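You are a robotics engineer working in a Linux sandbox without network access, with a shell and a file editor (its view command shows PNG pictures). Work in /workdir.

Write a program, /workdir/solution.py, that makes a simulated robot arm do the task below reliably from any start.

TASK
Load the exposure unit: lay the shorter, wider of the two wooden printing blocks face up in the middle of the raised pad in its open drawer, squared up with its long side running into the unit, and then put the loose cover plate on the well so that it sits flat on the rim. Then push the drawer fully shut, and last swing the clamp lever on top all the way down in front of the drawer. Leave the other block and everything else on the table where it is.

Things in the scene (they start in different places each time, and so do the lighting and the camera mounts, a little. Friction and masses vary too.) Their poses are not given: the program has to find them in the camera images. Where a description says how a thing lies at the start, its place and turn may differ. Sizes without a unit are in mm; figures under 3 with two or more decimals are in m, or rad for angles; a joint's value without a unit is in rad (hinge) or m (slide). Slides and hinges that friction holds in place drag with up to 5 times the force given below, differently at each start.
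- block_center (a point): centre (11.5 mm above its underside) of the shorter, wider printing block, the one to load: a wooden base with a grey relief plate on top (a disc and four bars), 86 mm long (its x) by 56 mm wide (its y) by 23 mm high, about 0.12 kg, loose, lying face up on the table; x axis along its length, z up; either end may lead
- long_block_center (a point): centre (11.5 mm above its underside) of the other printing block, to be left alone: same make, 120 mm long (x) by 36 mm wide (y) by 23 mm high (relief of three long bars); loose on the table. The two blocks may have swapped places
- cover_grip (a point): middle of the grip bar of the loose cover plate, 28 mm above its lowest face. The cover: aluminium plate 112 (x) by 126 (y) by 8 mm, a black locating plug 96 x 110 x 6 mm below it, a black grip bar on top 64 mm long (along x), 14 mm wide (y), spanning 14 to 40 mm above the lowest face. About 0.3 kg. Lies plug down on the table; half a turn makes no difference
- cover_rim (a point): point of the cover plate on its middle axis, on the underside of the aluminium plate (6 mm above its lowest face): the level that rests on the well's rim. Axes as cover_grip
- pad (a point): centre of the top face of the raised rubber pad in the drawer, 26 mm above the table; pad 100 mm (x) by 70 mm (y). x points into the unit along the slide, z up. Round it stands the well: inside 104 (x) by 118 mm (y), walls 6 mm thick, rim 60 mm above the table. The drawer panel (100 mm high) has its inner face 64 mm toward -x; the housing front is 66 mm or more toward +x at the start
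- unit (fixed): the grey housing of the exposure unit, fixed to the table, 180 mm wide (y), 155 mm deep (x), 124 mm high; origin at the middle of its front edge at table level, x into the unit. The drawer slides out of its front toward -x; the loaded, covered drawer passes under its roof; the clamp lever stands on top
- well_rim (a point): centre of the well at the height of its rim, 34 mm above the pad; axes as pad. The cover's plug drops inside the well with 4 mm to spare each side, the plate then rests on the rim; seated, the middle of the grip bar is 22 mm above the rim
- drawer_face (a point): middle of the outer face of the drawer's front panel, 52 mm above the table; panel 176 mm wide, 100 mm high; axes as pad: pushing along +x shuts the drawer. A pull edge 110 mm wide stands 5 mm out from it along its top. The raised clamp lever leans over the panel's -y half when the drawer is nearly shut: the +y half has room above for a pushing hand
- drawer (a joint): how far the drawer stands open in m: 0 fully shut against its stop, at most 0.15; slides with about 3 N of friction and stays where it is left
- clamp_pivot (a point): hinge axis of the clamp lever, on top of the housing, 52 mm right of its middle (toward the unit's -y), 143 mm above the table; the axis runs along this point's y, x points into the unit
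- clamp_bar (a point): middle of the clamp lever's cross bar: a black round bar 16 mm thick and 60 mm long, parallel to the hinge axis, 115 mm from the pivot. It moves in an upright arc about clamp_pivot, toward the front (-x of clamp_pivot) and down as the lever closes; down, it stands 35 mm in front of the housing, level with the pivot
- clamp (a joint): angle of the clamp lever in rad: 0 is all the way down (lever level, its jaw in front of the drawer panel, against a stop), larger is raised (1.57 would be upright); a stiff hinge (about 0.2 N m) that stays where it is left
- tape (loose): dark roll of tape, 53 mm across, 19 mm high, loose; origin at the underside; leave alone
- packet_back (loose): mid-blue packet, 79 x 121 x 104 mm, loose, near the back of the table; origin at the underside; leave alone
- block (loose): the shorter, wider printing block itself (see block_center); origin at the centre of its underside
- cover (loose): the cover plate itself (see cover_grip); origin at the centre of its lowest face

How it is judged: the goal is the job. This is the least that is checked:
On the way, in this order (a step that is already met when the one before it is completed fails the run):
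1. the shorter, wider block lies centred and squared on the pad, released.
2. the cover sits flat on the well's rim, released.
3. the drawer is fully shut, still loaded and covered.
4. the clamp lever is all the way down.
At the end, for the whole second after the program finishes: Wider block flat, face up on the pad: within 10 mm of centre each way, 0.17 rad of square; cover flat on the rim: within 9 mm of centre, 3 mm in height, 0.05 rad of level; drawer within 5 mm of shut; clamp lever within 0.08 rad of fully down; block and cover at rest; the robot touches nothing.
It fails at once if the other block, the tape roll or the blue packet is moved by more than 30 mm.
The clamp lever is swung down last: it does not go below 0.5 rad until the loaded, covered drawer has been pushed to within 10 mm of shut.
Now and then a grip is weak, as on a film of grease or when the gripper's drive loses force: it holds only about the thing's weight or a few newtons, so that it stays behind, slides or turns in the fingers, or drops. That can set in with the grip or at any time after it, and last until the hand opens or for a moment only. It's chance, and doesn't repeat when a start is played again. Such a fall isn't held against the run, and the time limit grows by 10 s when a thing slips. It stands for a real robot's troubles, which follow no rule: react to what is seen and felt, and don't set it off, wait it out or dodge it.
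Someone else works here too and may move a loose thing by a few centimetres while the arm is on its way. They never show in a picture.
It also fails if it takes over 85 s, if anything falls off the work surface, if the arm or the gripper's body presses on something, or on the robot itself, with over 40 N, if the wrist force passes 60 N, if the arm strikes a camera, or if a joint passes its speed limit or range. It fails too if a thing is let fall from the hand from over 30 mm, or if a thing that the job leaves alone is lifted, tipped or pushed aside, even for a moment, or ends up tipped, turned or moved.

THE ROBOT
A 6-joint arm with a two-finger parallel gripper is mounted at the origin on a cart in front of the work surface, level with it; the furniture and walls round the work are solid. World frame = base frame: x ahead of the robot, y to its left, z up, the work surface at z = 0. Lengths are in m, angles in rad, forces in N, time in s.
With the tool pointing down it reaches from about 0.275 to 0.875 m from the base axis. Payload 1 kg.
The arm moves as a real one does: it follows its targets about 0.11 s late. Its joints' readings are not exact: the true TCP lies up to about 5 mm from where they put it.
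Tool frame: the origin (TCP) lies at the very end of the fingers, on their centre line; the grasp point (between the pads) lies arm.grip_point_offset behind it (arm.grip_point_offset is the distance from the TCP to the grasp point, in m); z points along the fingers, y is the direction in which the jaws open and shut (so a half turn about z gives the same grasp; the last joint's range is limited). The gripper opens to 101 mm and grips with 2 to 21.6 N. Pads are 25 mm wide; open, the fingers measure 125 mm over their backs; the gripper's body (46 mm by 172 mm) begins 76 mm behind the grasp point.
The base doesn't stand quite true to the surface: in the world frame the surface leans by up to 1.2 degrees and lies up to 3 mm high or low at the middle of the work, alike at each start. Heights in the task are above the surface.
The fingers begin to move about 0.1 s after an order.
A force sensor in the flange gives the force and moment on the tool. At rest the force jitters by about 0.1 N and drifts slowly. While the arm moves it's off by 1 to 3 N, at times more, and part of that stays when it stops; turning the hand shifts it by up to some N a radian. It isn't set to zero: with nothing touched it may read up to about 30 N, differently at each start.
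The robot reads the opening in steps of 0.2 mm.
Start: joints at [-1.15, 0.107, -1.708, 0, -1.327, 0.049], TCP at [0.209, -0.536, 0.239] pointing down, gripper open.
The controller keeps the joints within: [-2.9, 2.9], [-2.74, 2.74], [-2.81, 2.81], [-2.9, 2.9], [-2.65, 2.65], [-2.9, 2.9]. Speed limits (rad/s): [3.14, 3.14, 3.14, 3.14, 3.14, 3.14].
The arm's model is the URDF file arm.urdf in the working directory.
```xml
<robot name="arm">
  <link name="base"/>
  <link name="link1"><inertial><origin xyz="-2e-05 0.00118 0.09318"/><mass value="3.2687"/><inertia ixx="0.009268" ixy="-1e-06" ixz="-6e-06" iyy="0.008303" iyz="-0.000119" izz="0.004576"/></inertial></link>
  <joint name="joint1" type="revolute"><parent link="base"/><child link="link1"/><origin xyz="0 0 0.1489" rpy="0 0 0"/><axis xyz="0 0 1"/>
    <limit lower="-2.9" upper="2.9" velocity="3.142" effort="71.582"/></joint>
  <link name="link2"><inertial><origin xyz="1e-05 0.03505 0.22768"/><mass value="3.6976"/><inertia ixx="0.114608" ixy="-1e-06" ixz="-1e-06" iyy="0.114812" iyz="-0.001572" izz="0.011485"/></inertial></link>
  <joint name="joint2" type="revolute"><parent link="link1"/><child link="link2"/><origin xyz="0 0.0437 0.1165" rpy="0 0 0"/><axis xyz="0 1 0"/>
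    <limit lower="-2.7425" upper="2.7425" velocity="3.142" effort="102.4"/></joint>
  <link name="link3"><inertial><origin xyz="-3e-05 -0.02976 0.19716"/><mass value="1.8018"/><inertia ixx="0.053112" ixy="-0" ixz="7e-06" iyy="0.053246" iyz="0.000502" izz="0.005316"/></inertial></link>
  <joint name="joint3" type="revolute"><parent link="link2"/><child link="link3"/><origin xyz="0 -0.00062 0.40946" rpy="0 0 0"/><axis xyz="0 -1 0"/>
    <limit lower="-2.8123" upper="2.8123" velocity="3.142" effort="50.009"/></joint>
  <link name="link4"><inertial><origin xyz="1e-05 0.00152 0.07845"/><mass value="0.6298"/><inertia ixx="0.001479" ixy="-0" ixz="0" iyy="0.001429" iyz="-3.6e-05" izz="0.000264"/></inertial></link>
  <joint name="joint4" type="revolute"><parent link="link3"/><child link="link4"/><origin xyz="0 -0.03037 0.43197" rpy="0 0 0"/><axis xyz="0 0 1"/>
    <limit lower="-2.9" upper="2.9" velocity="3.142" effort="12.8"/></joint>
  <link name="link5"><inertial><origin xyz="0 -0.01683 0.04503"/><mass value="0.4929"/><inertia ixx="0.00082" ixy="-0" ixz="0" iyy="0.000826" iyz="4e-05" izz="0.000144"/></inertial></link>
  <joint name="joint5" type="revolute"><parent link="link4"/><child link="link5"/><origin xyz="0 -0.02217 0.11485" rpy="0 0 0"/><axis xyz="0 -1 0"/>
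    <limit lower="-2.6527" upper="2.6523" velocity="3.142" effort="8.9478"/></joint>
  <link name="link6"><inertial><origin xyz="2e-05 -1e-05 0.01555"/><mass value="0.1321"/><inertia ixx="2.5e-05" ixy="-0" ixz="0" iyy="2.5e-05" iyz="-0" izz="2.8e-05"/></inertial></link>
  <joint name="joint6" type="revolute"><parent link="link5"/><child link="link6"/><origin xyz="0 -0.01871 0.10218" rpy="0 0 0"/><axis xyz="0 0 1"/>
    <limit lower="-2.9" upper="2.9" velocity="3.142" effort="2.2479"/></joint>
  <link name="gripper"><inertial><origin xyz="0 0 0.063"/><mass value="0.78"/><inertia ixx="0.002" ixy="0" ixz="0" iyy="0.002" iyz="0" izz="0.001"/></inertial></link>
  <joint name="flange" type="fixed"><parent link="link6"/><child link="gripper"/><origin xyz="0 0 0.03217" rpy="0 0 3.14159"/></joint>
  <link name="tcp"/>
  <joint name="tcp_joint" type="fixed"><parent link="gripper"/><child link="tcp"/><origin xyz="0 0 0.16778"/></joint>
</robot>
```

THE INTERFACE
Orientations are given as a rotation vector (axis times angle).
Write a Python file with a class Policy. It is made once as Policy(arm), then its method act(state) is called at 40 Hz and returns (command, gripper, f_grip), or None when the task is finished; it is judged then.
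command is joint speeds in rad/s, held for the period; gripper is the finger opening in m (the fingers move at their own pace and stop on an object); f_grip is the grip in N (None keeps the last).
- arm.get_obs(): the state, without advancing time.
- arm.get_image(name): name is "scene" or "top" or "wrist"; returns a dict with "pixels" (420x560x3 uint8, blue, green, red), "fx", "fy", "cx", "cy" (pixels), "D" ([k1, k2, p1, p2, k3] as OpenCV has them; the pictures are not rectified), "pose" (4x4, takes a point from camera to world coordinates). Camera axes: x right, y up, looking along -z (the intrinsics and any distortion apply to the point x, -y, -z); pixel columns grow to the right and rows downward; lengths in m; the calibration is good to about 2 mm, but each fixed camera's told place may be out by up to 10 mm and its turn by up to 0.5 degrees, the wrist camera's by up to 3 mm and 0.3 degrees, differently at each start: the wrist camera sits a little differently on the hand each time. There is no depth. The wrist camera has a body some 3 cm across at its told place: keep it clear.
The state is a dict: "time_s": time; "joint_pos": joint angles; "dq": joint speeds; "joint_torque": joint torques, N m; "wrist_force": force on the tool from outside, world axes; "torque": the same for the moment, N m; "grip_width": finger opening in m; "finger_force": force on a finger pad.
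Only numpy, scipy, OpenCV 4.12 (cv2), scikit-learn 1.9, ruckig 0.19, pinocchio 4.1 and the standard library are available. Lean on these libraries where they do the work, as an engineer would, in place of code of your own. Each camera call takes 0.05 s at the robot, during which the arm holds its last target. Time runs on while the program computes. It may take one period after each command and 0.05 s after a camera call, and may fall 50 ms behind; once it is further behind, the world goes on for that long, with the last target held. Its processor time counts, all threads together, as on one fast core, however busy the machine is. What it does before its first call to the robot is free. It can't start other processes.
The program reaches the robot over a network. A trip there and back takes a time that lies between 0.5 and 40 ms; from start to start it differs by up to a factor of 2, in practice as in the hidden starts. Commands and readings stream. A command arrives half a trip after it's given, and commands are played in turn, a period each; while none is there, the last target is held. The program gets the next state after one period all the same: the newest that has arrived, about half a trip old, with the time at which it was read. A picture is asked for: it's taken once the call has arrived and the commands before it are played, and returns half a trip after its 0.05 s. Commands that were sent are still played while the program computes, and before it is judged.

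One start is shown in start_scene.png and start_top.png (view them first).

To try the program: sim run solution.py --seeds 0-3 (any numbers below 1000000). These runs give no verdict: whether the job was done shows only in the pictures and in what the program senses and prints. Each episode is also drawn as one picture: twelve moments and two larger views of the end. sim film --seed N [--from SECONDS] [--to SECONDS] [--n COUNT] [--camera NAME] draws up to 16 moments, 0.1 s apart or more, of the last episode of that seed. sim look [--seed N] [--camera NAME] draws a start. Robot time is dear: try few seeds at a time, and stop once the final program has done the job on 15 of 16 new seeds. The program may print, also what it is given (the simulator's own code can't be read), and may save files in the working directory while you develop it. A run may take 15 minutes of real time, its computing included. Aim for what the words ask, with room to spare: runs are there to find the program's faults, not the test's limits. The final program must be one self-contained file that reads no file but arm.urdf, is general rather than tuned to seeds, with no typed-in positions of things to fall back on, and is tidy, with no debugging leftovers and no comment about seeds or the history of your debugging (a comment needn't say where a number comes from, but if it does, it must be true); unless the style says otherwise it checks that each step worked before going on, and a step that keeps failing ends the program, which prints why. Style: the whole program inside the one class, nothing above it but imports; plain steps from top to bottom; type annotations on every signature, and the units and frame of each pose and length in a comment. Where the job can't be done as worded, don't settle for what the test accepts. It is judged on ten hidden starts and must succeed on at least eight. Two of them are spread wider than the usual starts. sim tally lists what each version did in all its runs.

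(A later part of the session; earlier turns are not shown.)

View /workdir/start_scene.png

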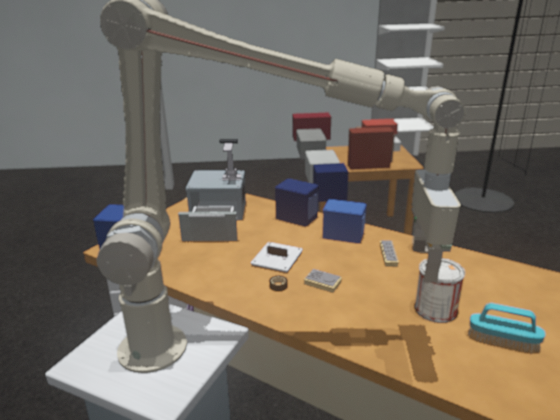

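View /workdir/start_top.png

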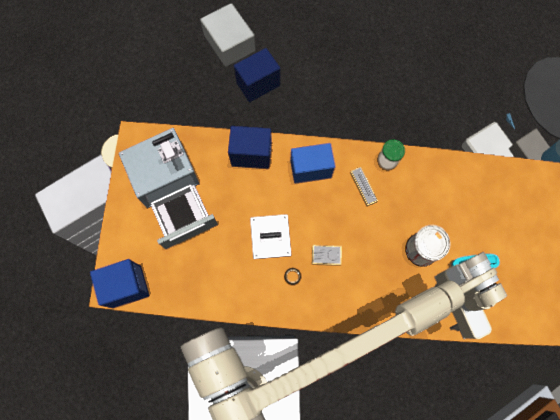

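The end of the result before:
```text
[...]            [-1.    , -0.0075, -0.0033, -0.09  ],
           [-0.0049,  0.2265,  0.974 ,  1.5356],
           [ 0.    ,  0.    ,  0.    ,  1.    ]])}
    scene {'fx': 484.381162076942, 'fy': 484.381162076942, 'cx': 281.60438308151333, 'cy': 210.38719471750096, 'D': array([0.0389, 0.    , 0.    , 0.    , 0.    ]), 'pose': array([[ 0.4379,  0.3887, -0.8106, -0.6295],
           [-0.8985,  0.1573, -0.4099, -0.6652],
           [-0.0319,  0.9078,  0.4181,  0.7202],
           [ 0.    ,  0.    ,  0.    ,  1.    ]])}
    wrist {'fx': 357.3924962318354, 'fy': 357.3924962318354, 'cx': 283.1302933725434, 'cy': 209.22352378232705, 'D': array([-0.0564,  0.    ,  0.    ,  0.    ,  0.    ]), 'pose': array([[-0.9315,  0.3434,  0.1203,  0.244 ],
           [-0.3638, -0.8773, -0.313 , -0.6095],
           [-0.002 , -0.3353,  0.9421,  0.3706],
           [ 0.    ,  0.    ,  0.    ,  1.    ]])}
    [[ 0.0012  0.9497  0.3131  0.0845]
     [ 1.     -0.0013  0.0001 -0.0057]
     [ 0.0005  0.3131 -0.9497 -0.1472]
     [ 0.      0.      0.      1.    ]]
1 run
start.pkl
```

```bash
cd /workdir; cat > p1.py <<'E'
import numpy as np, pickle, time, pinocchio as pin, cv2
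from scipy.spatial.transform import Rotation as R
class Policy:
    def __init__(s, arm):
        s.arm=arm; s.m=pin.buildModelFromUrdf('arm.urdf'); s.d=s.m.createData(); s.f=s.m.getFrameId('tcp'); s.g=s.run(); s.w=0.101; s.log=[]; s.ims=[]
    def fk(s,q):
        pin.framesForwardKinematics(s.m,s.d,q); return s.d.oMf[s.f].homogeneous.copy()
    def ik(s,T,q):
        q=q.copy()
        for i in range(100):
            C=s.fk(q); e=np.r_[T[:3,3]-C[:3,3],pin.log3(T[:3,:3]@C[:3,:3].T)]
            if np.linalg.norm(e)<1e-6: break
            J=pin.computeFrameJacobian(s.m,s.d,q,s.f,pin.LOCAL_WORLD_ALIGNED); dq=np.linalg.solve(J,e); q+=dq*min(1,.3/abs(dq).max())
        return q
    def pose(s,p,yaw,tilt=0):
        T=np.eye(4); T[:3,:3]=(R.from_euler('z',yaw)*R.from_euler('y',-tilt)*R.from_euler('x',np.pi)).as_matrix(); T[:3,3]=p; return T
    def act(s,st):
        s.st=st
        c=next(s.g,None)
        if c is not None: s.log.append((st,s.q.copy()))
        return None if c is None else (c,s.w,20)
    def go(s,T,dur):
        q0=s.q.copy(); q1=s.ik(T,q0); n=int(dur*40)
        for i in range(1,n+1):
            u=i/n; u=u**3*(10-15*u+6*u*u); q=q0+(q1-q0)*u; v=(q-s.q)*40; s.q=q; yield v
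        for i in range(20): yield np.zeros(6)
        print('%.2f'%s.st['time_s'],np.round(s.q,2),np.round(s.st['joint_pos']-s.q,4),np.round((s.fk(s.st['joint_pos'])-T)[:3,3]*1e3,1),np.round(s.st['wrist_force'],1))
    def snap(s,c='wrist'):
        im=s.arm.get_image(c); im['q']=s.st['joint_pos']; im['T']=s.fk(im['q']); im['w']=s.st['grip_width']; im['name']=c; s.ims.append(im)
    def run(s):
        s.q=np.array(s.st['joint_pos']); s.snap('top'); s.snap('scene')
        yield from s.go(s.pose([.25,-.5,.30],-1.1),1)
        yield from s.go(s.pose([.48,-.3,.25],-.5),1.3); s.snap()
        yield from s.go(s.pose([.50,-.28,.13],0),1.); s.snap()
        yield from s.go(s.pose([.45,-.02,.15],0.3),1.); s.snap()
        yield from s.go(s.pose([.47,.1,.3],.4),1.); s.snap()
        yield from s.go(s.pose([.50,.22,.2],.4),1.); s.snap()
        yield from s.go(s.pose([.49,.21,.14],.4),1.); s.snap()
        yield from s.go(s.pose([.50,.22,.30],.4,.35),1.); s.snap()
        s.w=0
        yield from s.go(s.pose([.56,.24,.30],.4,.2),1.); s.snap()
        yield from s.go(s.pose([.60,.10,.25],1.9,.6),1.5); s.snap(); s.snap('scene')
        s.w=.056
        yield from s.go(s.pose([.45,.0,.25],.4+1.57,0),1.5); s.snap(); s.snap('scene')
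        pickle.dump((s.ims,s.log),open('d/e%d.pkl'%(time.time()%1e6),'wb'))
E
sim run p1.py --seeds 0; ls d; python -c "
import pickle,glob,cv2,numpy as np
ims,log=pickle.load(open(sorted(glob.glob('d/e*.pkl'))[-1],'rb'))
im=[i['pixels'] for i in ims[2:]]
cv2.imwrite('m.png',np.vstack([np.hstack(im[k:k+3]) for k in range(0,12,3)]))"
```

View /workdir/m.png

```text
seed 0: ran (19.93 s)
  peaks (forces smoothed over 0.04 s; joint_speed as a share of its limit): {'wrist_N': 1.42, 'joint_speed': 0.82}
  printed:
    1.61 [-1.06  0.04 -1.66  0.   -1.44  0.04] [-0.0003 -0.0095  0.0141 -0.0028 -0.0005  0.    ] [ 1.4 -4.5 13.2] [  2.6   7.2 -11.5]
    3.41 [-0.51  0.08 -1.72 -0.   -1.35 -0.01] [-0.0005 -0.0095  0.0144 -0.003  -0.0005  0.    ] [ 4.7 -3.9 13.3] [ -3.7   5.  -11.5]
    4.97 [-0.46  0.19 -1.82 -0.   -1.13 -0.46] [-0.0002 -0.0094  0.0145 -0.0027 -0.0005 -0.    ] [ 7.5 -4.7 12.8] [ -7.5   2.  -11.8]
    6.53 [ 0.02 -0.13 -2.11 -0.   -1.16 -0.28] [-0.0005 -0.0096  0.0148 -0.0026 -0.0003 -0.    ] [ 8.6 -0.8 11.9] [ -8.3  -1.  -11.5]
    8.09 [ 0.27 -0.15 -1.85 -0.   -1.45 -0.13] [-0.0004 -0.0094  0.0138 -0.0026 -0.0005  0.0001] [ 4.6  0.2 12.2] [ -8.2  -1.3 -11.2]
    9.65 [ 0.47  0.06 -1.83 -0.   -1.25  0.07] [-0.0003 -0.0097  0.0152 -0.0029 -0.0005  0.0001] [ 7.2  2.5 13.4] [ -8.6  -2.9 -11.5]
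    11.21 [ 0.46  0.09 -1.92 -0.   -1.13  0.06] [-0.0001 -0.0097  0.0146 -0.0027 -0.0003  0.    ] [ 8.2  3.2 12.6] [ -8.9  -1.6 -12. ]
    12.78 [ 0.48 -0.25 -1.96 -0.03 -1.08  0.09] [-0.0001 -0.0092  0.0128 -0.0026 -0.0007 -0.    ] [ 3.9  1.2 13.4] [ -7.4  -0.8 -14.5]
    14.34 [ 0.46  0.02 -1.7  -0.01 -1.23  0.06] [ 0.     -0.0097  0.0144 -0.0027 -0.0005  0.    ] [ 4.6  1.4 14.7] [ -8.8  -1.8 -13.2]
    16.40 [-0.06  0.33 -1.49  0.55 -1.58 -2.03] [-0.0002 -0.0093  0.0149 -0.0033  0.0001 -0.    ] [ 5.9 -1.4 12.1] [ -2.3 -11.8 -16. ]
    18.52 [ 0.06 -0.21 -1.99  0.   -1.36 -1.91] [-0.0001 -0.0094  0.0144 -0.0024 -0.0006  0.    ] [ 5.9 -0.4 12.1] [  0.2 -14.2 -10.9]
seed 0 drawn, picture: /workdir/pics/film_2_0.png
1 run
e220452.pkl
start.pkl
```

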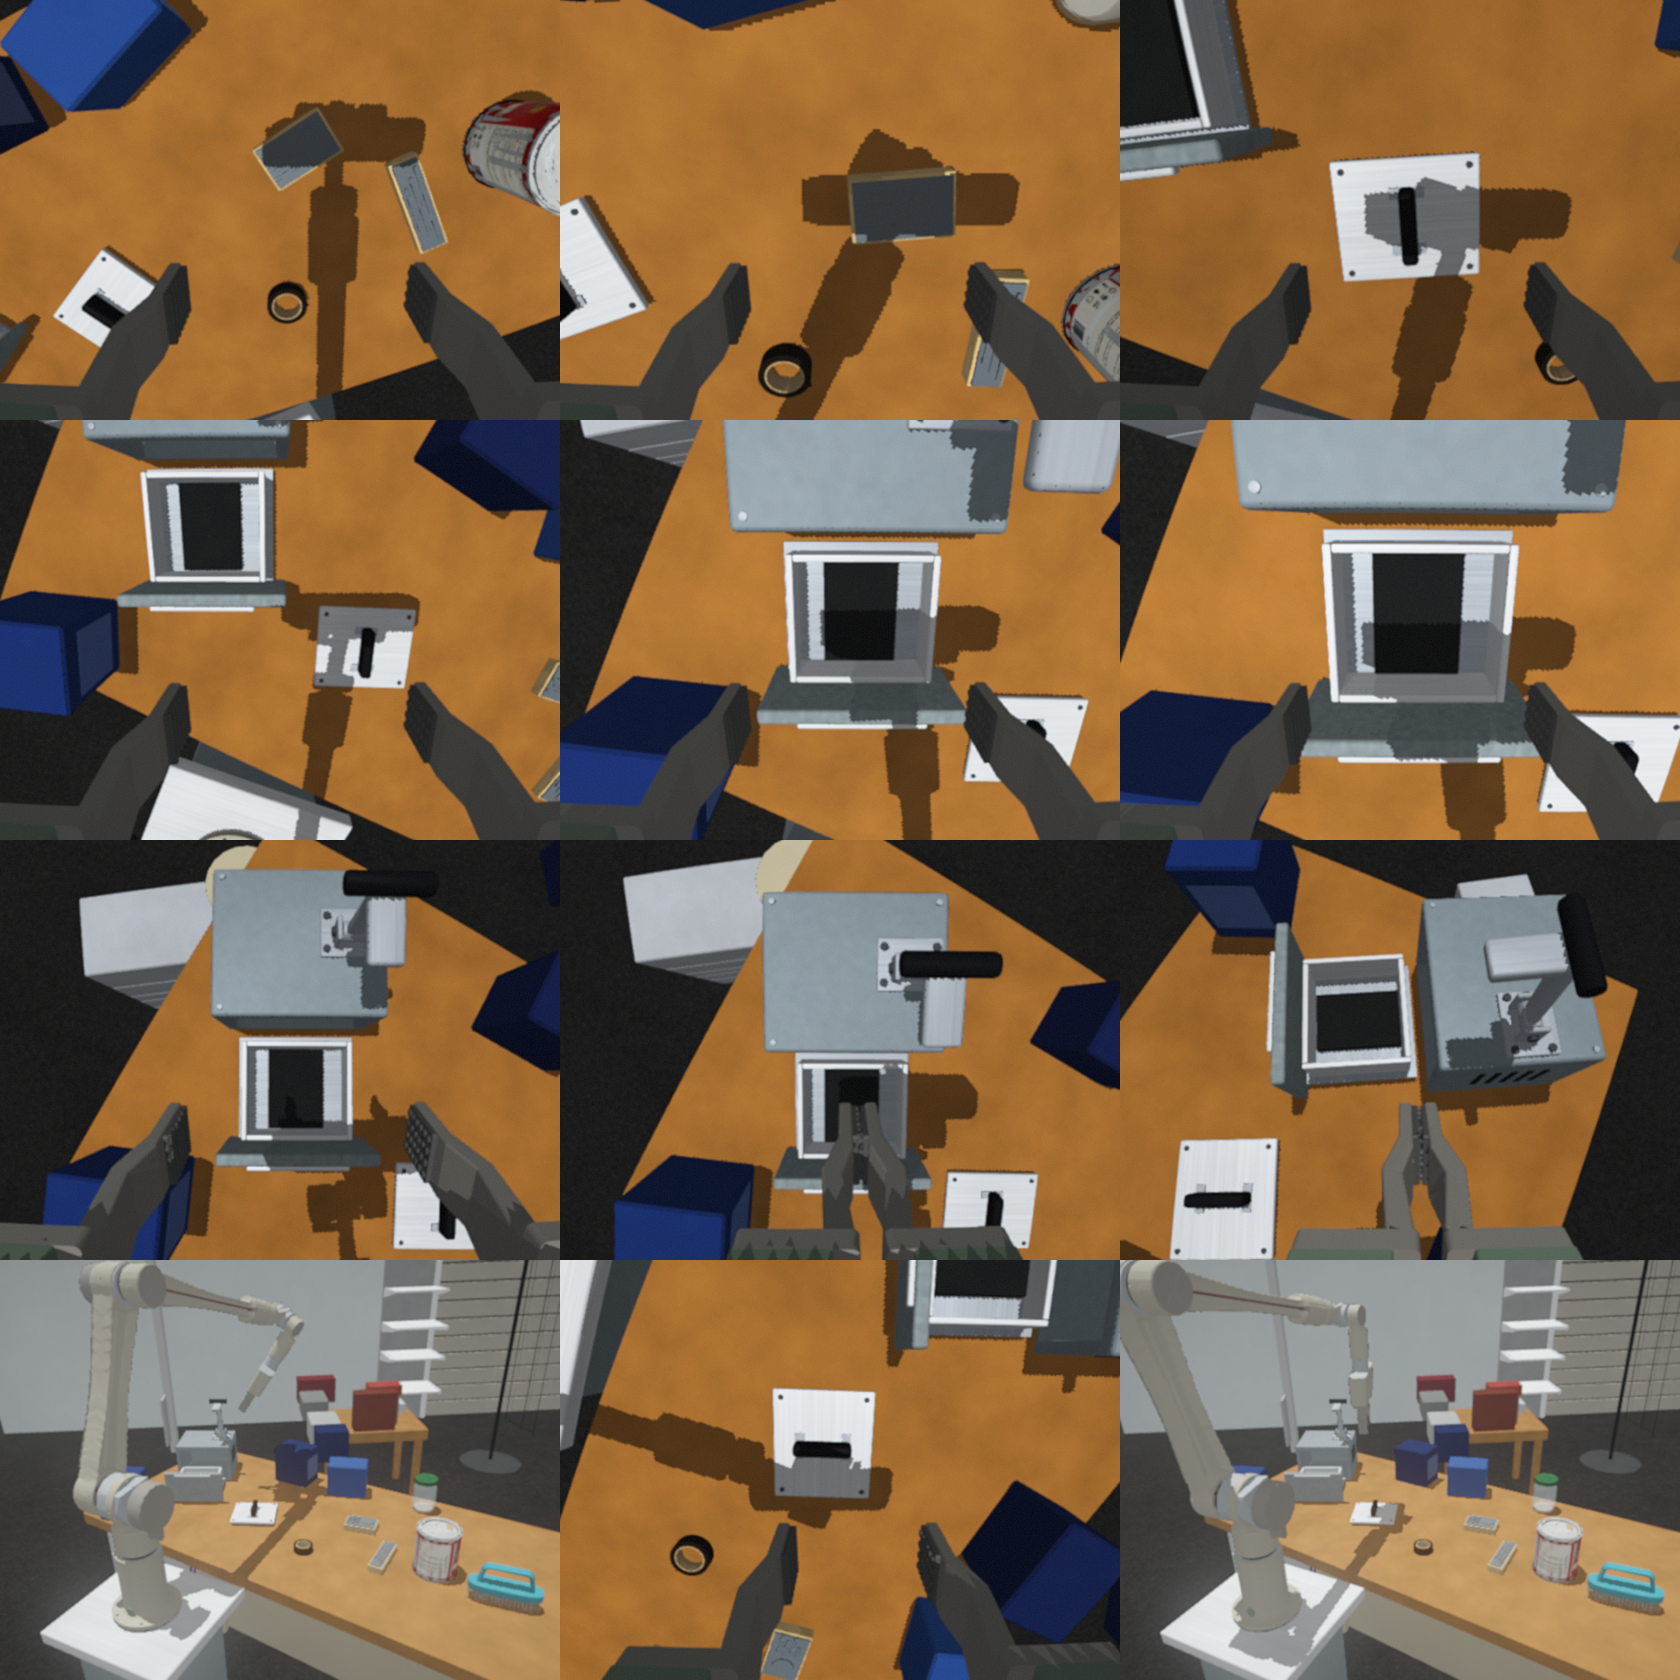

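```bash
cd /workdir; python -c "
import pickle,glob,cv2,numpy as np
ims,log=pickle.load(open(sorted(glob.glob('d/e*.pkl'))[-1],'rb'))
for st,q in log[:40:3]: print(round(st['time_s'],3),np.round(st['joint_pos']-q,4),np.round(st['wrist_force'],1))
for i in ims:
  if i['name']=='wrist': print(np.round((np.linalg.inv(i['T'])@i['pose'])[:3].ravel(),4))
z=lambda k,x,y,w=280,h=210:cv2.resize(ims[k]['pixels'][y:y+h,x:x+w],(840,630),interpolation=cv2.INTER_CUBIC)
cv2.imwrite('m.png',np.vstack([np.hstack([z(7,160,90,320,260),z(10,280,30)]),np.hstack([z(3,240,130,200,150),z(4,160,120)]),np.hstack([z(9,190,30),z(11,130,120,160,120)])]))"
```

View /workdir/m.png

```text
0.0 [-0.  0. -0.  0.  0.  0.] [  3.6   6.4 -10.7]
0.183 [-0.0007  0.0004 -0.0002 -0.      0.001   0.0001] [  3.1   6.8 -10.2]
0.258 [-0.0036  0.0034 -0.0029  0.0004  0.0043  0.0003] [  3.3   6.9 -11.3]
0.333 [-0.009   0.0077 -0.0063 -0.0002  0.009   0.0006] [  2.4   6.2 -11.9]
0.408 [-0.0143  0.0098 -0.006  -0.0008  0.0152  0.001 ] [  2.1   6.2 -11.6]
0.483 [-0.0188  0.0102 -0.0038 -0.0013  0.0209  0.0012] [  3.6   6.3 -11.6]
0.558 [-0.0219  0.0106 -0.0028 -0.0014  0.0248  0.0014] [  2.2   7.3 -12.4]
0.633 [-0.0232  0.0105 -0.0023 -0.0013  0.0266  0.0015] [  2.5   7.6 -12.4]
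0.708 [-0.0224  0.009  -0.0009 -0.0014  0.0262  0.0014] [  1.4   6.1 -11.1]
0.783 [-0.0197  0.006   0.0017 -0.0016  0.0235  0.0013] [  1.5   7.4 -11. ]
0.858 [-0.0155  0.0022  0.0047 -0.0017  0.0189  0.001 ] [  3.4   4.8 -11.4]
0.933 [-0.0105 -0.002   0.008  -0.0019  0.013   0.0007] [  2.4   6.5 -12.6]
1.008 [-0.0055 -0.006   0.0111 -0.0022  0.0071  0.0004] [  3.1   7.1 -11.8]
1.083 [-0.0018 -0.0089  0.0133 -0.0024  0.0024  0.0002] [  2.3   6.9 -11.3]
[ 1.100e-03  9.500e-01  3.122e-01  8.470e-02  1.000e+00 -1.100e-03
  0.000e+00 -5.500e-03  4.000e-04  3.122e-01 -9.500e-01 -1.477e-01]
[ 1.100e-03  9.500e-01  3.122e-01  8.470e-02  1.000e+00 -1.100e-03
  0.000e+00 -5.600e-03  4.000e-04  3.122e-01 -9.500e-01 -1.477e-01]
[ 1.100e-03  9.500e-01  3.122e-01  8.470e-02  1.000e+00 -1.200e-03
  0.000e+00 -5.600e-03  4.000e-04  3.122e-01 -9.500e-01 -1.477e-01]
[ 1.100e-03  9.500e-01  3.121e-01  8.470e-02  1.000e+00 -1.200e-03
 -0.000e+00 -5.600e-03  4.000e-04  3.121e-01 -9.500e-01 -1.478e-01]
[ 1.100e-03  9.500e-01  3.122e-01  8.470e-02  1.000e+00 -1.200e-03
 -0.000e+00 -5.600e-03  4.000e-04  3.122e-01 -9.500e-01 -1.477e-01]
[ 1.100e-03  9.500e-01  3.122e-01  8.470e-02  1.000e+00 -1.200e-03
  0.000e+00 -5.600e-03  4.000e-04  3.122e-01 -9.500e-01 -1.477e-01]
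[ 1.100e-03  9.500e-01  3.121e-01  8.470e-02  1.000e+00 -1.200e-03
 -0.000e+00 -5.600e-03  3.000e-04  3.121e-01 -9.500e-01 -1.478e-01]
[ 1.100e-03  9.500e-01  3.122e-01  8.470e-02  1.000e+00 -1.100e-03
 -0.000e+00 -5.600e-03  4.000e-04  3.122e-01 -9.500e-01 -1.477e-01]
[ 1.100e-03  9.500e-01  3.121e-01  8.470e-02  1.000e+00 -1.200e-03
  0.000e+00 -5.600e-03  4.000e-04  3.121e-01 -9.500e-01 -1.477e-01]
[ 1.100e-03  9.500e-01  3.122e-01  8.470e-02  1.000e+00 -1.200e-03
  0.000e+00 -5.600e-03  4.000e-04  3.122e-01 -9.500e-01 -1.477e-01]
```

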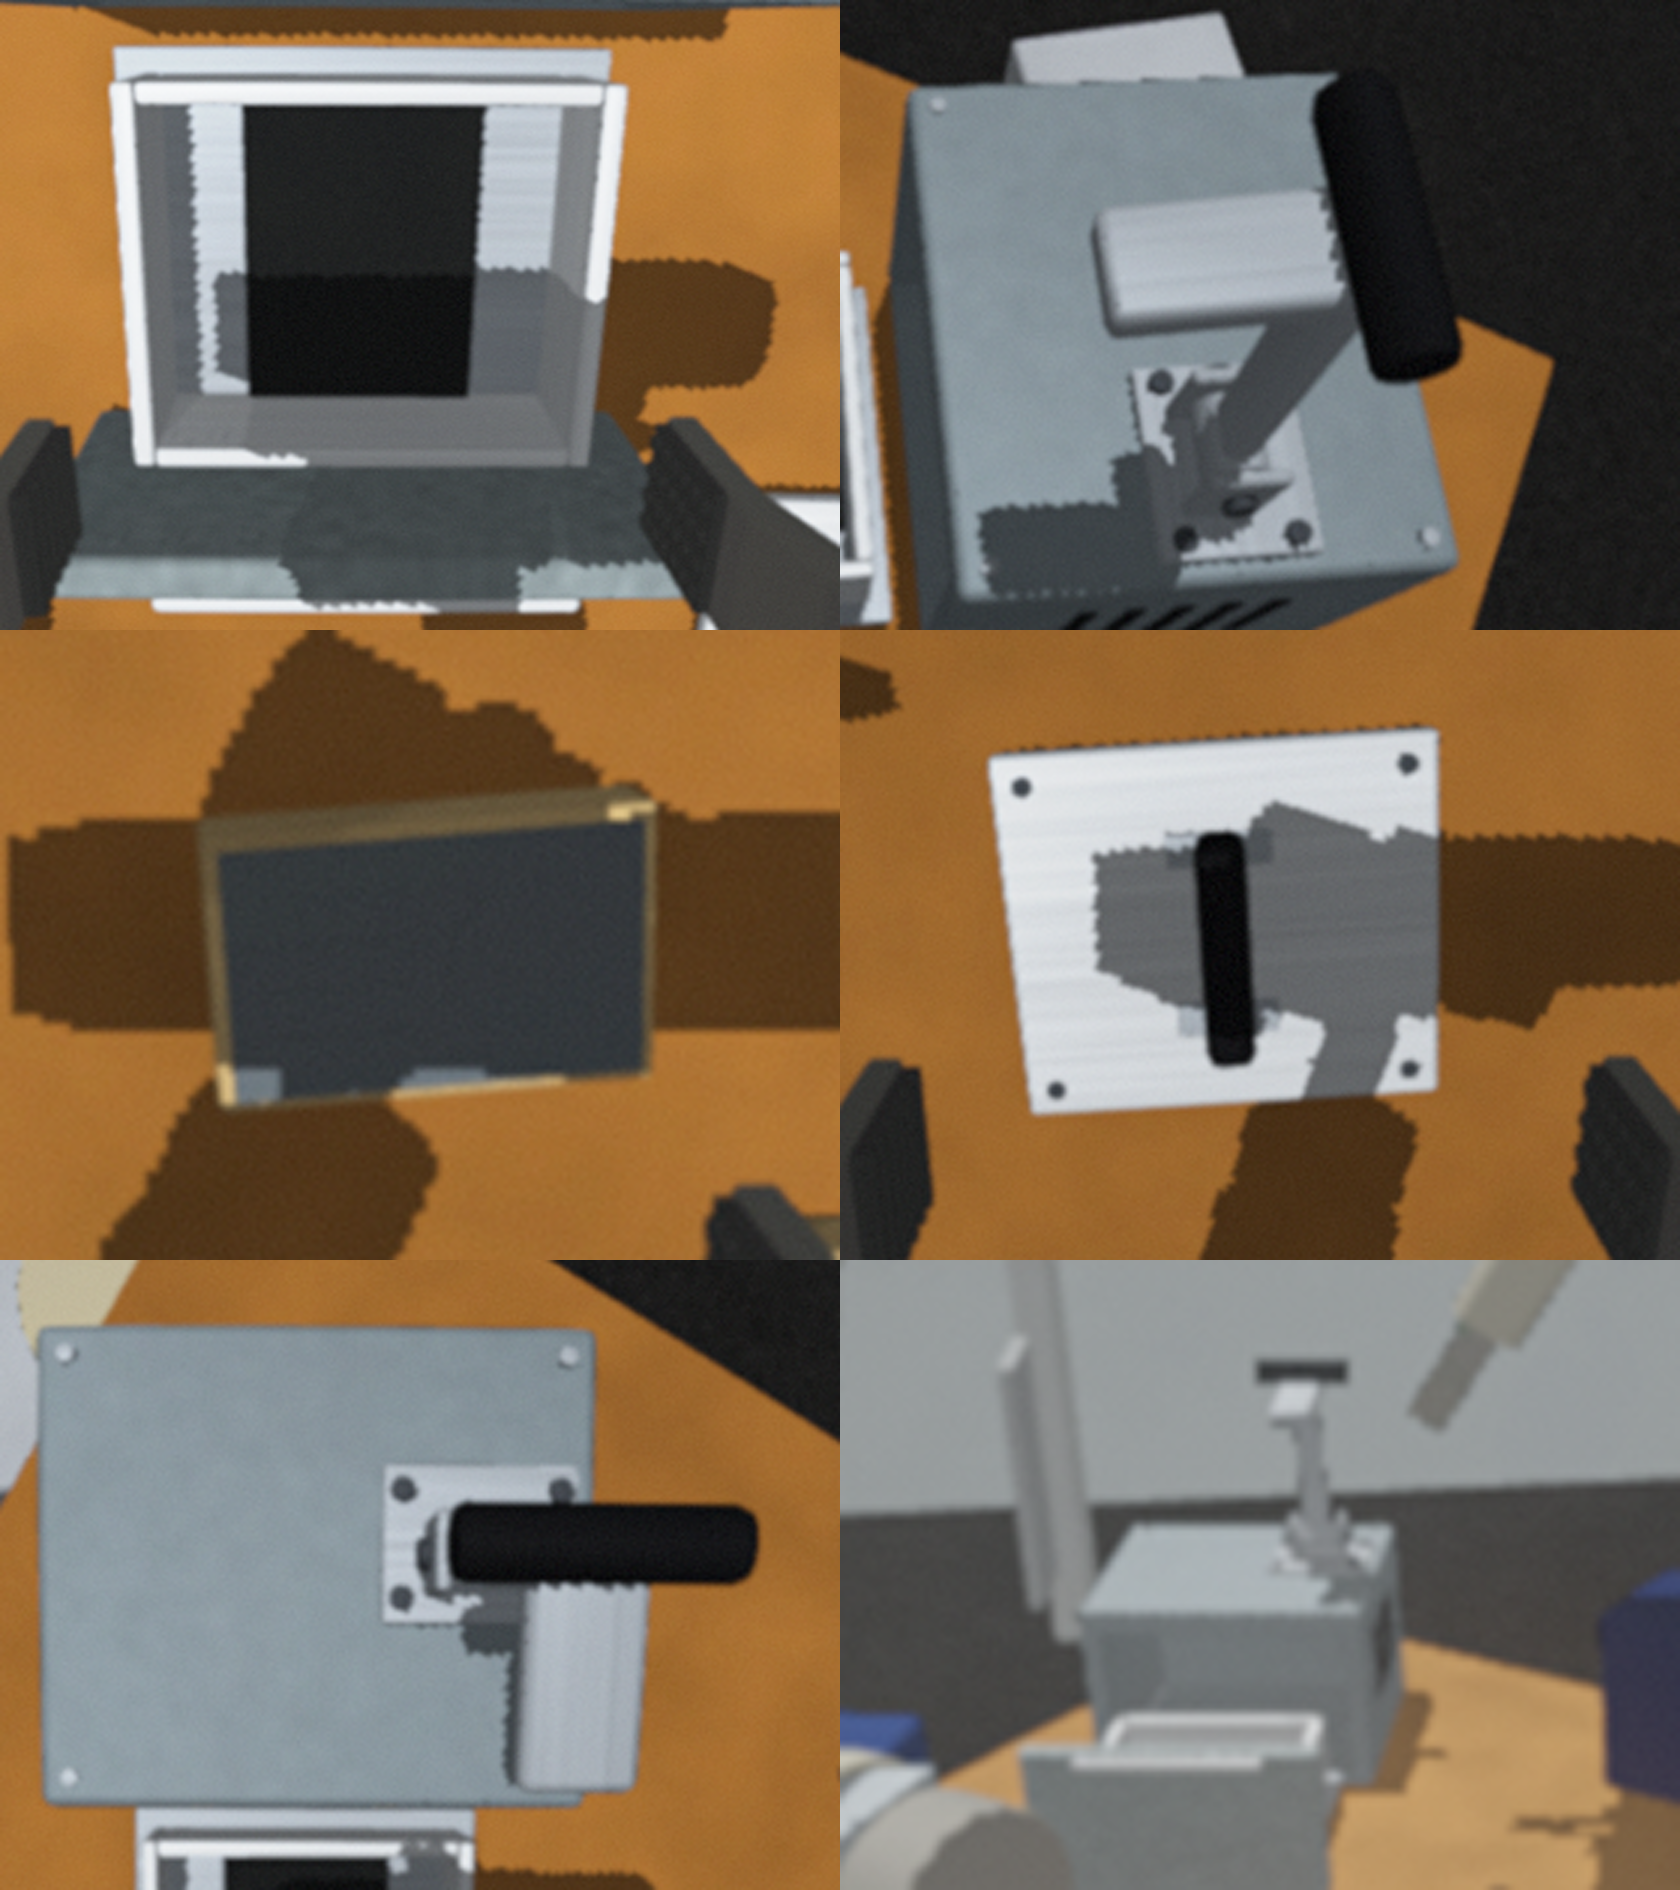

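```bash
cd /workdir; cat > rect.py <<'E'
import pickle,glob,cv2,numpy as np
def proj(im,P):
    T=np.linalg.inv(im['pose']); c=P@T[:3,:3].T+T[:3,3]; x=c[...,0]/-c[...,2]; y=c[...,1]/c[...,2]; k=1+im['D'][0]*(x*x+y*y)
    return np.stack([im['fx']*x*k+im['cx'],im['fy']*y*k+im['cy']],-1)
def rect(im,cx,cy,z,yaw,half=.1,n=800):
    u=(np.arange(n)-n/2)*2*half/n; X,Y=np.meshgrid(u,-u); c,s=np.cos(yaw),np.sin(yaw)
    m=proj(im,np.stack([cx+c*X-s*Y,cy+s*X+c*Y,X*0+z],-1)).astype(np.float32)
    o=cv2.remap(im['pixels'],m[...,0],m[...,1],cv2.INTER_CUBIC)
    for k in np.arange(-half,half,.01):
        p=int(round(n/2+k*n/2/half)); cv2.line(o,(p,0),(p,12),(0,255,0)); cv2.line(o,(0,p),(12,p),(0,255,0))
    return o
def ray(im,u,v):
    K=np.array([[im['fx'],0,im['cx']],[0,im['fy'],im['cy']],[0,0,1]]); x,y=cv2.undistortPoints(np.array([[[u,v]]],float),K,im['D'])[0,0]
    d=im['pose'][:3,:3]@[x,-y,-1]; return im['pose'][:3,3],d/np.linalg.norm(d)
def hit(im,u,v,z):
    o,d=ray(im,u,v); return o+d*(z-o[2])/d[2]
def tri(*obs):
    A=np.zeros((3,3));b=np.zeros(3)
    for im,u,v in obs:
        o,d=ray(im,u,v); M=np.eye(3)-np.outer(d,d); A+=M;b+=M@o
    return np.linalg.solve(A,b)
if __name__=='__main__':
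    ims,log=pickle.load(open('d/e220452.pkl','rb'))
    c=hit(ims[4],287,226,.014);b=hit(ims[3],343,210,.023);w=hit(ims[7],298,203,.06);r=hit(ims[9],296,132,.124)
    print(c,b,w,r)
    print('cover screws',[tri((ims[4],*a),(ims[12],*bb)) for a,bb in [((220.5,172.5),(305,137)),((349.5,164.5),(220,136))]])
    print('bar',tri((ims[9],391,124),(ims[10],463,105),(ims[8],390,44)),'jaw tip',tri((ims[9],382,206),(ims[10],367,120),(ims[8],386,125)))
    print('roof screws',tri((ims[9],212,61),(ims[8],223,37)),tri((ims[9],213,202),(ims[10],313,64),(ims[8],220,167),(ims[7],134,67)))
    cv2.imwrite('m.png',np.vstack([np.hstack([rect(ims[4],*c,.36),rect(ims[3],*b,0.05,.05)]),np.hstack([rect(ims[7],*w,.4),rect(ims[9],*r,.4)]),np.hstack([rect(ims[6],*w[:2],.102,.4),rect(ims[7],*w[:2],.026,.4)])]))
E
python rect.py
```

View /workdir/m.png

```text
[ 0.43489271 -0.02731047  0.014     ] [ 0.50593538 -0.32798776  0.023     ] [0.51161269 0.21342846 0.06      ] [0.65236937 0.27076811 0.124     ]
cover screws [array([0.46381606, 0.04108641, 0.01254918]), array([0.50556028, 0.10848512, 0.67125635])]
bar [0.66199574 0.2190062  0.26266874] jaw tip [0.6155972  0.19994166 0.24958818]
roof screws [0.68292616 0.37111815 0.12689467] [0.55808596 0.31879034 0.12921018]
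```

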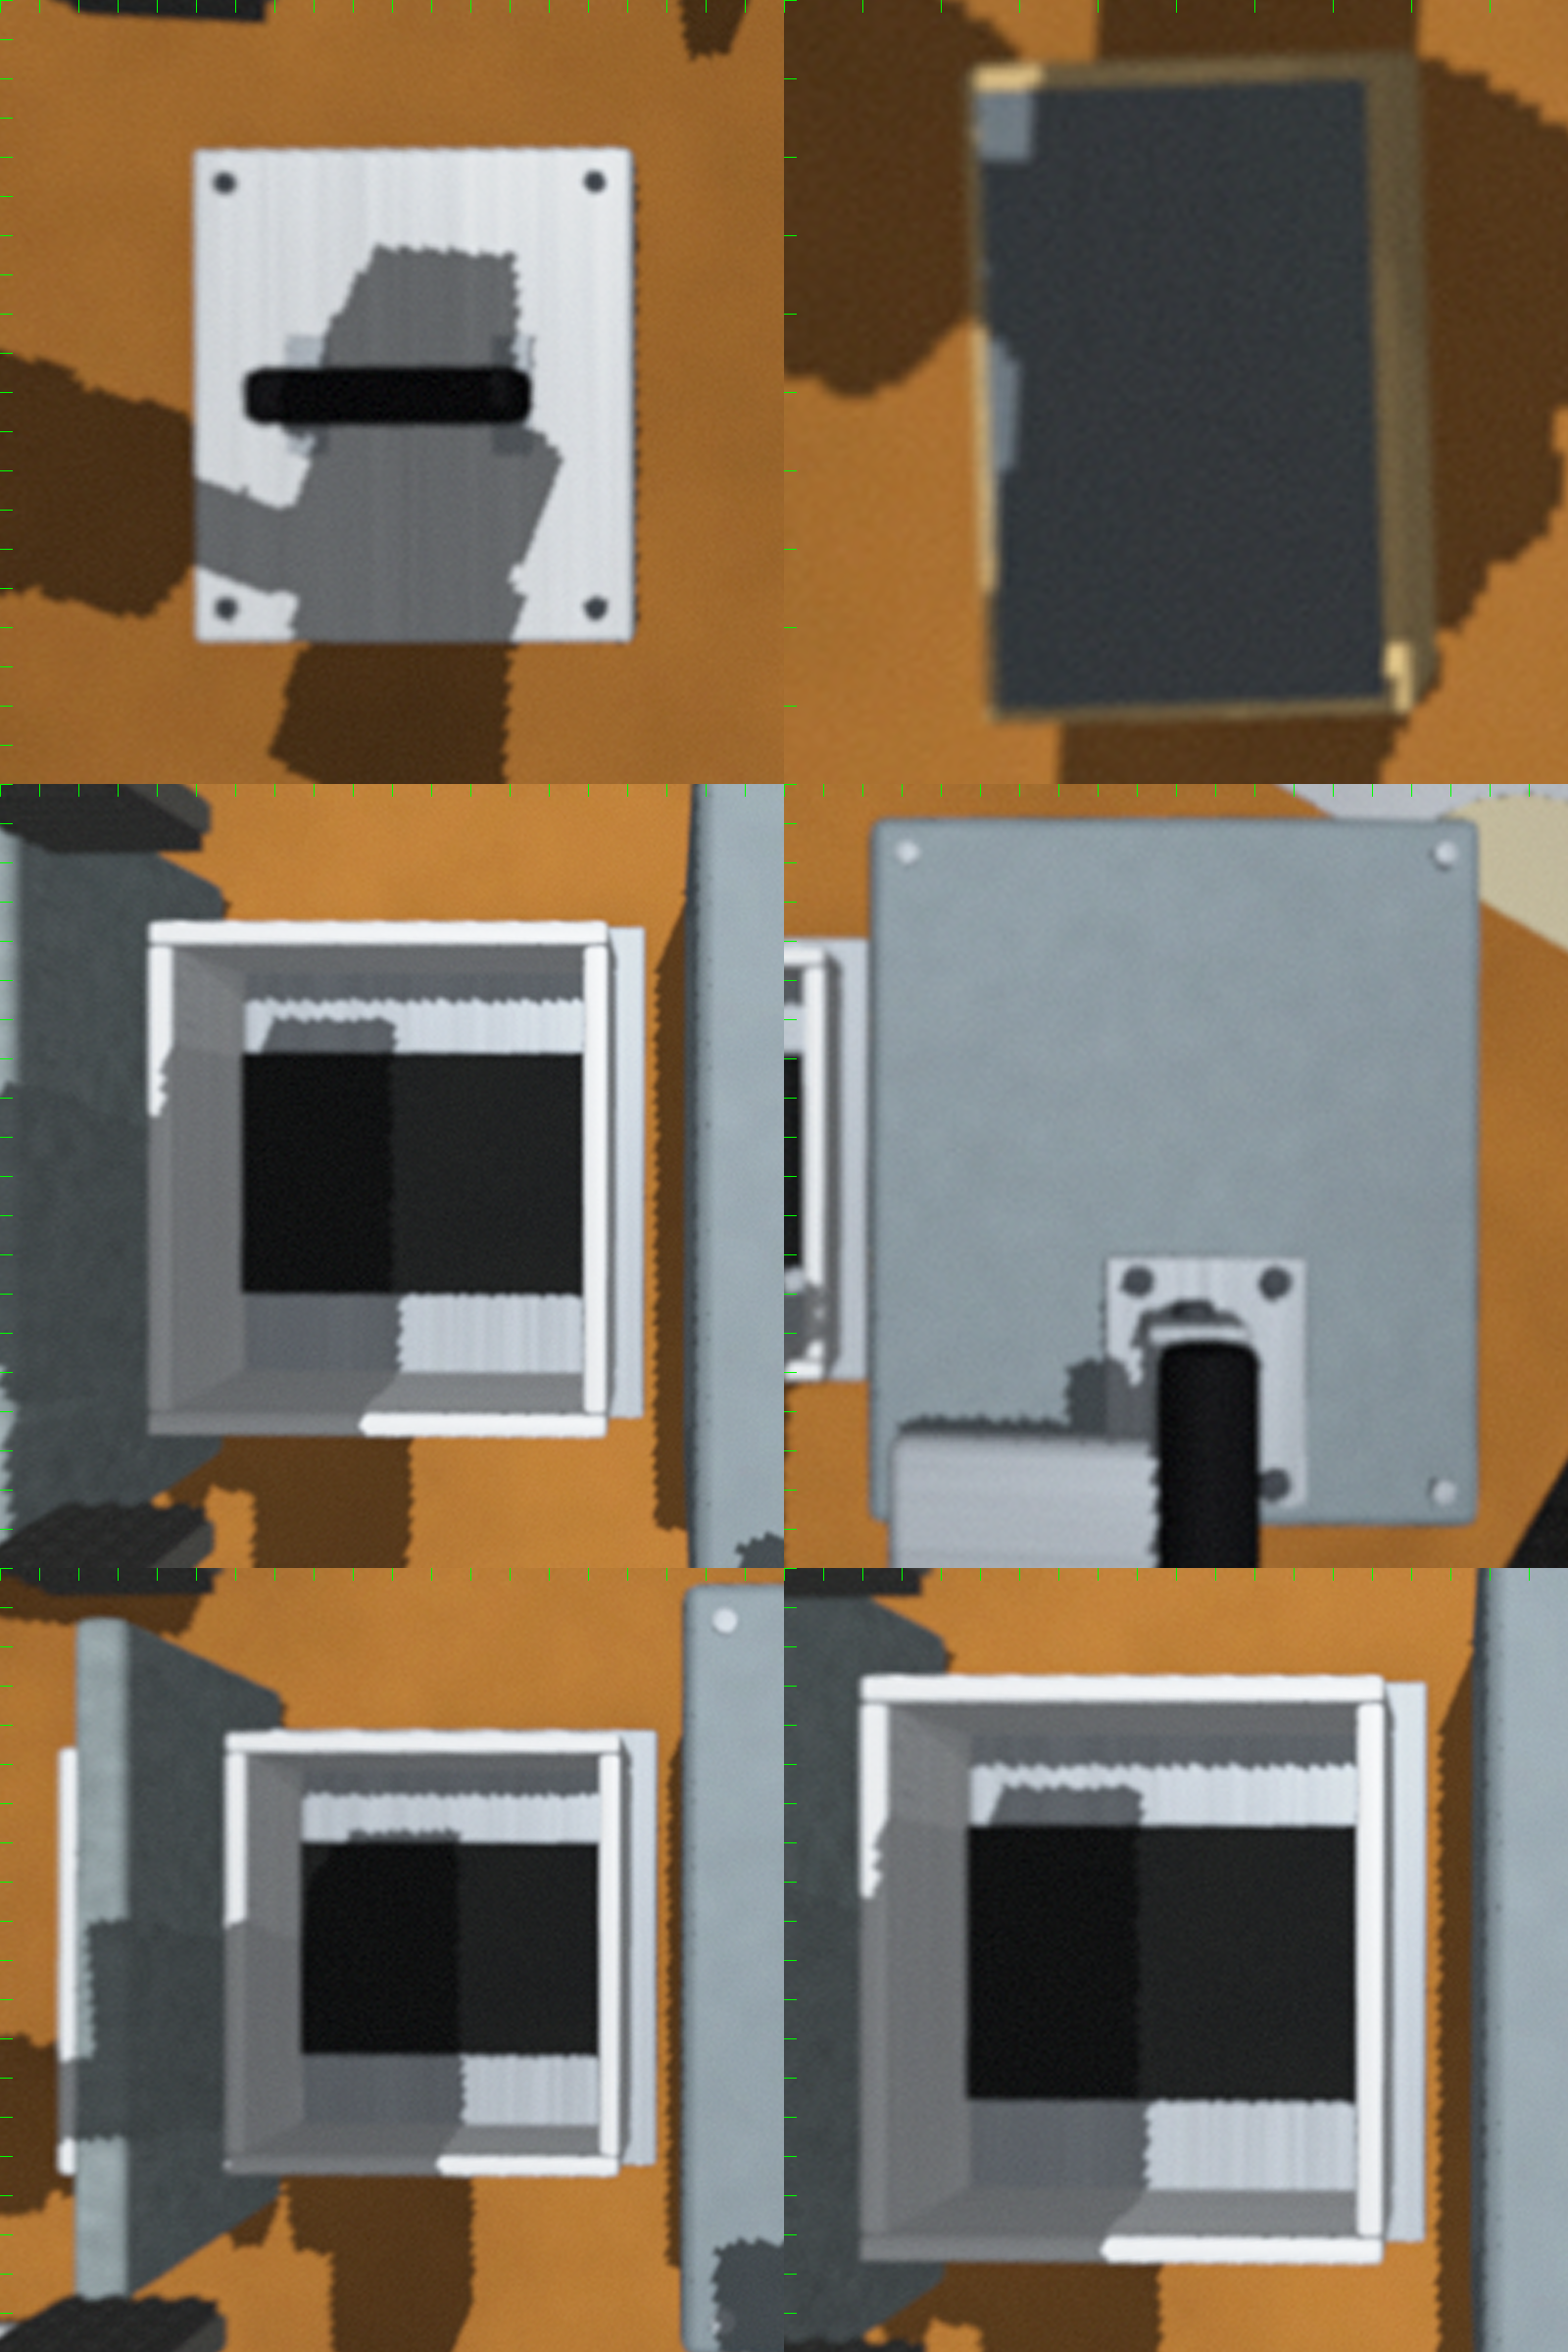

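```bash
cd /workdir; cat > solution.py <<'E'
from collections.abc import Generator
from typing import Any

import cv2
import numpy as np
import pinocchio as pin
import ruckig
from scipy.interpolate import CubicSpline
from scipy.ndimage import gaussian_filter1d
from scipy.optimize import least_squares


class Policy:
    """Loads the exposure unit: block on the pad, cover on the well, drawer shut, clamp down.

    Lengths are in m, angles in rad, forces in N and times in s. A pose is a 4x4 matrix in the
    world frame unless its comment names another. The frames of the things all have z up:
      block, cover: origin at the centre of the lowest face, x along the block or the grip bar
      drawer:       origin at table level under the centre of the pad, x into the unit
      unit:         origin at table level in the middle of the housing's front edge, x inward
    Steps are generators: they yield one joint speed command per control period.
    """

    PERIOD = 0.025  # s
    TRIES = 5  # attempts at a step before giving up
    OPEN = 0.101  # m, full finger opening
    GRIP = 21.6  # N
    JOINT_LIMITS = np.array([2.9, 2.74, 2.81, 2.9, 2.65, 2.9])  # rad, either way
    JOINT_SPEED = 2.0  # rad/s, the most that is commanded
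    FAST, CARRY, SLOW, TOUCH = 0.55, 0.40, 0.12, 0.02  # m/s, TCP speeds

    PAD_Z = 0.026  # m, drawer frame: top of the pad
    RIM_Z = 0.060  # m, drawer frame: rim of the well
    PANEL_X = -0.076  # m, drawer frame: outer face of the front panel
    PANEL_THICKNESS = 0.012  # m
    PIVOT = np.array([0.080, -0.052, 0.143])  # m, unit frame: hinge of the clamp lever
    LEVER = 0.115  # m, from the hinge to the cross bar
    BAR_RADIUS = 0.008  # m
    FINGER_HALF = 0.0125  # m, half the width of a finger along the tool's x
    TRAVEL_Z = 0.160  # m, world: TCP height at which hand, camera and load clear everything
    ABOVE_LEVER_Z = 0.300  # m, world: TCP height at which the fingers clear the raised lever
    LOOK = 0.100  # m, height of the TCP above its working place when it takes a close look

    # Per loose thing, in m: TCP height in the thing's frame, finger opening on the way in,
    # width when gripped, and height of the thing's origin in the drawer frame when it is placed.
    GRASP_Z = {"block": 0.007, "cover": 0.020}
    OPENING = {"block": 0.080, "cover": 0.060}
    WIDTH = {"block": 0.056, "cover": 0.014}
    SEAT_Z = {"block": PAD_Z, "cover": RIM_Z - 0.006}
    # How far a placed thing may lie from its seat: m sideways, m in height, rad turn, rad tilt.
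    TOLERANCE = {"block": (0.006, 0.006, 0.10, 0.12), "cover": (0.0042, 0.003, 0.06, 0.035)}

    # Outlines as (cue, z, corners (x, y)), in m in the thing's frame. The cue ("grey": without
    # the colour of wood, "dark": without light) is stronger to the left of the line than to its right.
    OUTLINES = {
        "block": [("grey", 0.022, [(.040, -.025), (.040, .025), (-.040, .025), (-.040, -.025), (.040, -.025)])],
        "cover": [("grey", 0.014, [(.056, -.063), (.056, .063), (-.056, .063), (-.056, -.063), (.056, -.063)]),
                  ("dark", 0.035, [(.032, -.007), (.032, .007), (-.032, .007), (-.032, -.007), (.032, -.007)])],
        "drawer": [("dark", 0.026, [(.035, .035), (-.050, .035), (-.050, -.035), (.035, -.035)]),
                   ("dark", 0.060, [(.052, -.028), (.052, .028)]),
                   ("grey", 0.060, [(.055, .065), (-.030, .065)]),
                   ("grey", 0.060, [(-.030, -.065), (.055, -.065)]),
                   ("grey", 0.102, [(-.081, .052), (-.081, -.052)])],
        "unit": [("grey", 0.123, [(.150, .090), (.005, .090)]),
                 ("grey", 0.123, [(.005, -.090), (.150, -.090)]),
                 ("grey", 0.123, [(.155, -.085), (.155, .085)])],
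    }
    # m, cover frame: the four dark screw heads on the plate.
    SCREWS = np.array([(x, y, 0.0145) for x in (0.047, -0.047) for y in (0.054, -0.054)])

    def __init__(self, arm: Any) -> None:
        cv2.setNumThreads(1)
        self.arm = arm
        self.model = pin.buildModelFromUrdf("arm.urdf")
        self.data = self.model.createData()
        self.tcp_id = self.model.getFrameId("tcp")
        self.state: dict[str, Any] = {}
        self.target = np.zeros(6)  # rad, the joint target that the commands so far add up to
        self.opening = self.OPEN  # m, ordered finger opening
        self.poses: dict[str, np.ndarray] = {}  # world pose of each thing as last seen
        self.steps = self.job()

    def act(self, state: dict[str, Any]) -> tuple[np.ndarray, float, float] | None:
        self.state = state
        try:
            return next(self.steps), self.opening, self.GRIP
        except StopIteration:
            self.report("done")
        except RuntimeError as error:
            self.report(f"giving up: {error}")
        return None

    def report(self, text: str) -> None:
        print(f"{self.state['time_s']:5.1f} s  {text}")
E
cat > /tmp/note <<'E'
E
python - <<'E'
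import ruckig; print([a for a in dir(ruckig) if a[0].isupper()])
E
for s in $(seq 100 139); do sim look --seed $s --camera top; done | tail -1; sim tally
```

```text
picture: /workdir/pics/look_50.png
version 1, p0.py: 1 runs, on seeds 0; peak wrist force 0 N, highest fall 0 mm, largest shift of a thing to be left alone 0 mm
version 2, p1.py: 1 runs, on seeds 0; peak wrist force 1 N, highest fall 0 mm, largest shift of a thing to be left alone 0 mm
The program as it stands hasn't run.
Traceback (most recent call last):
  File "<stdin>", line 1, in <module>
ImportError: libstdc++.so.6: cannot open shared object file: No such file or directory
```

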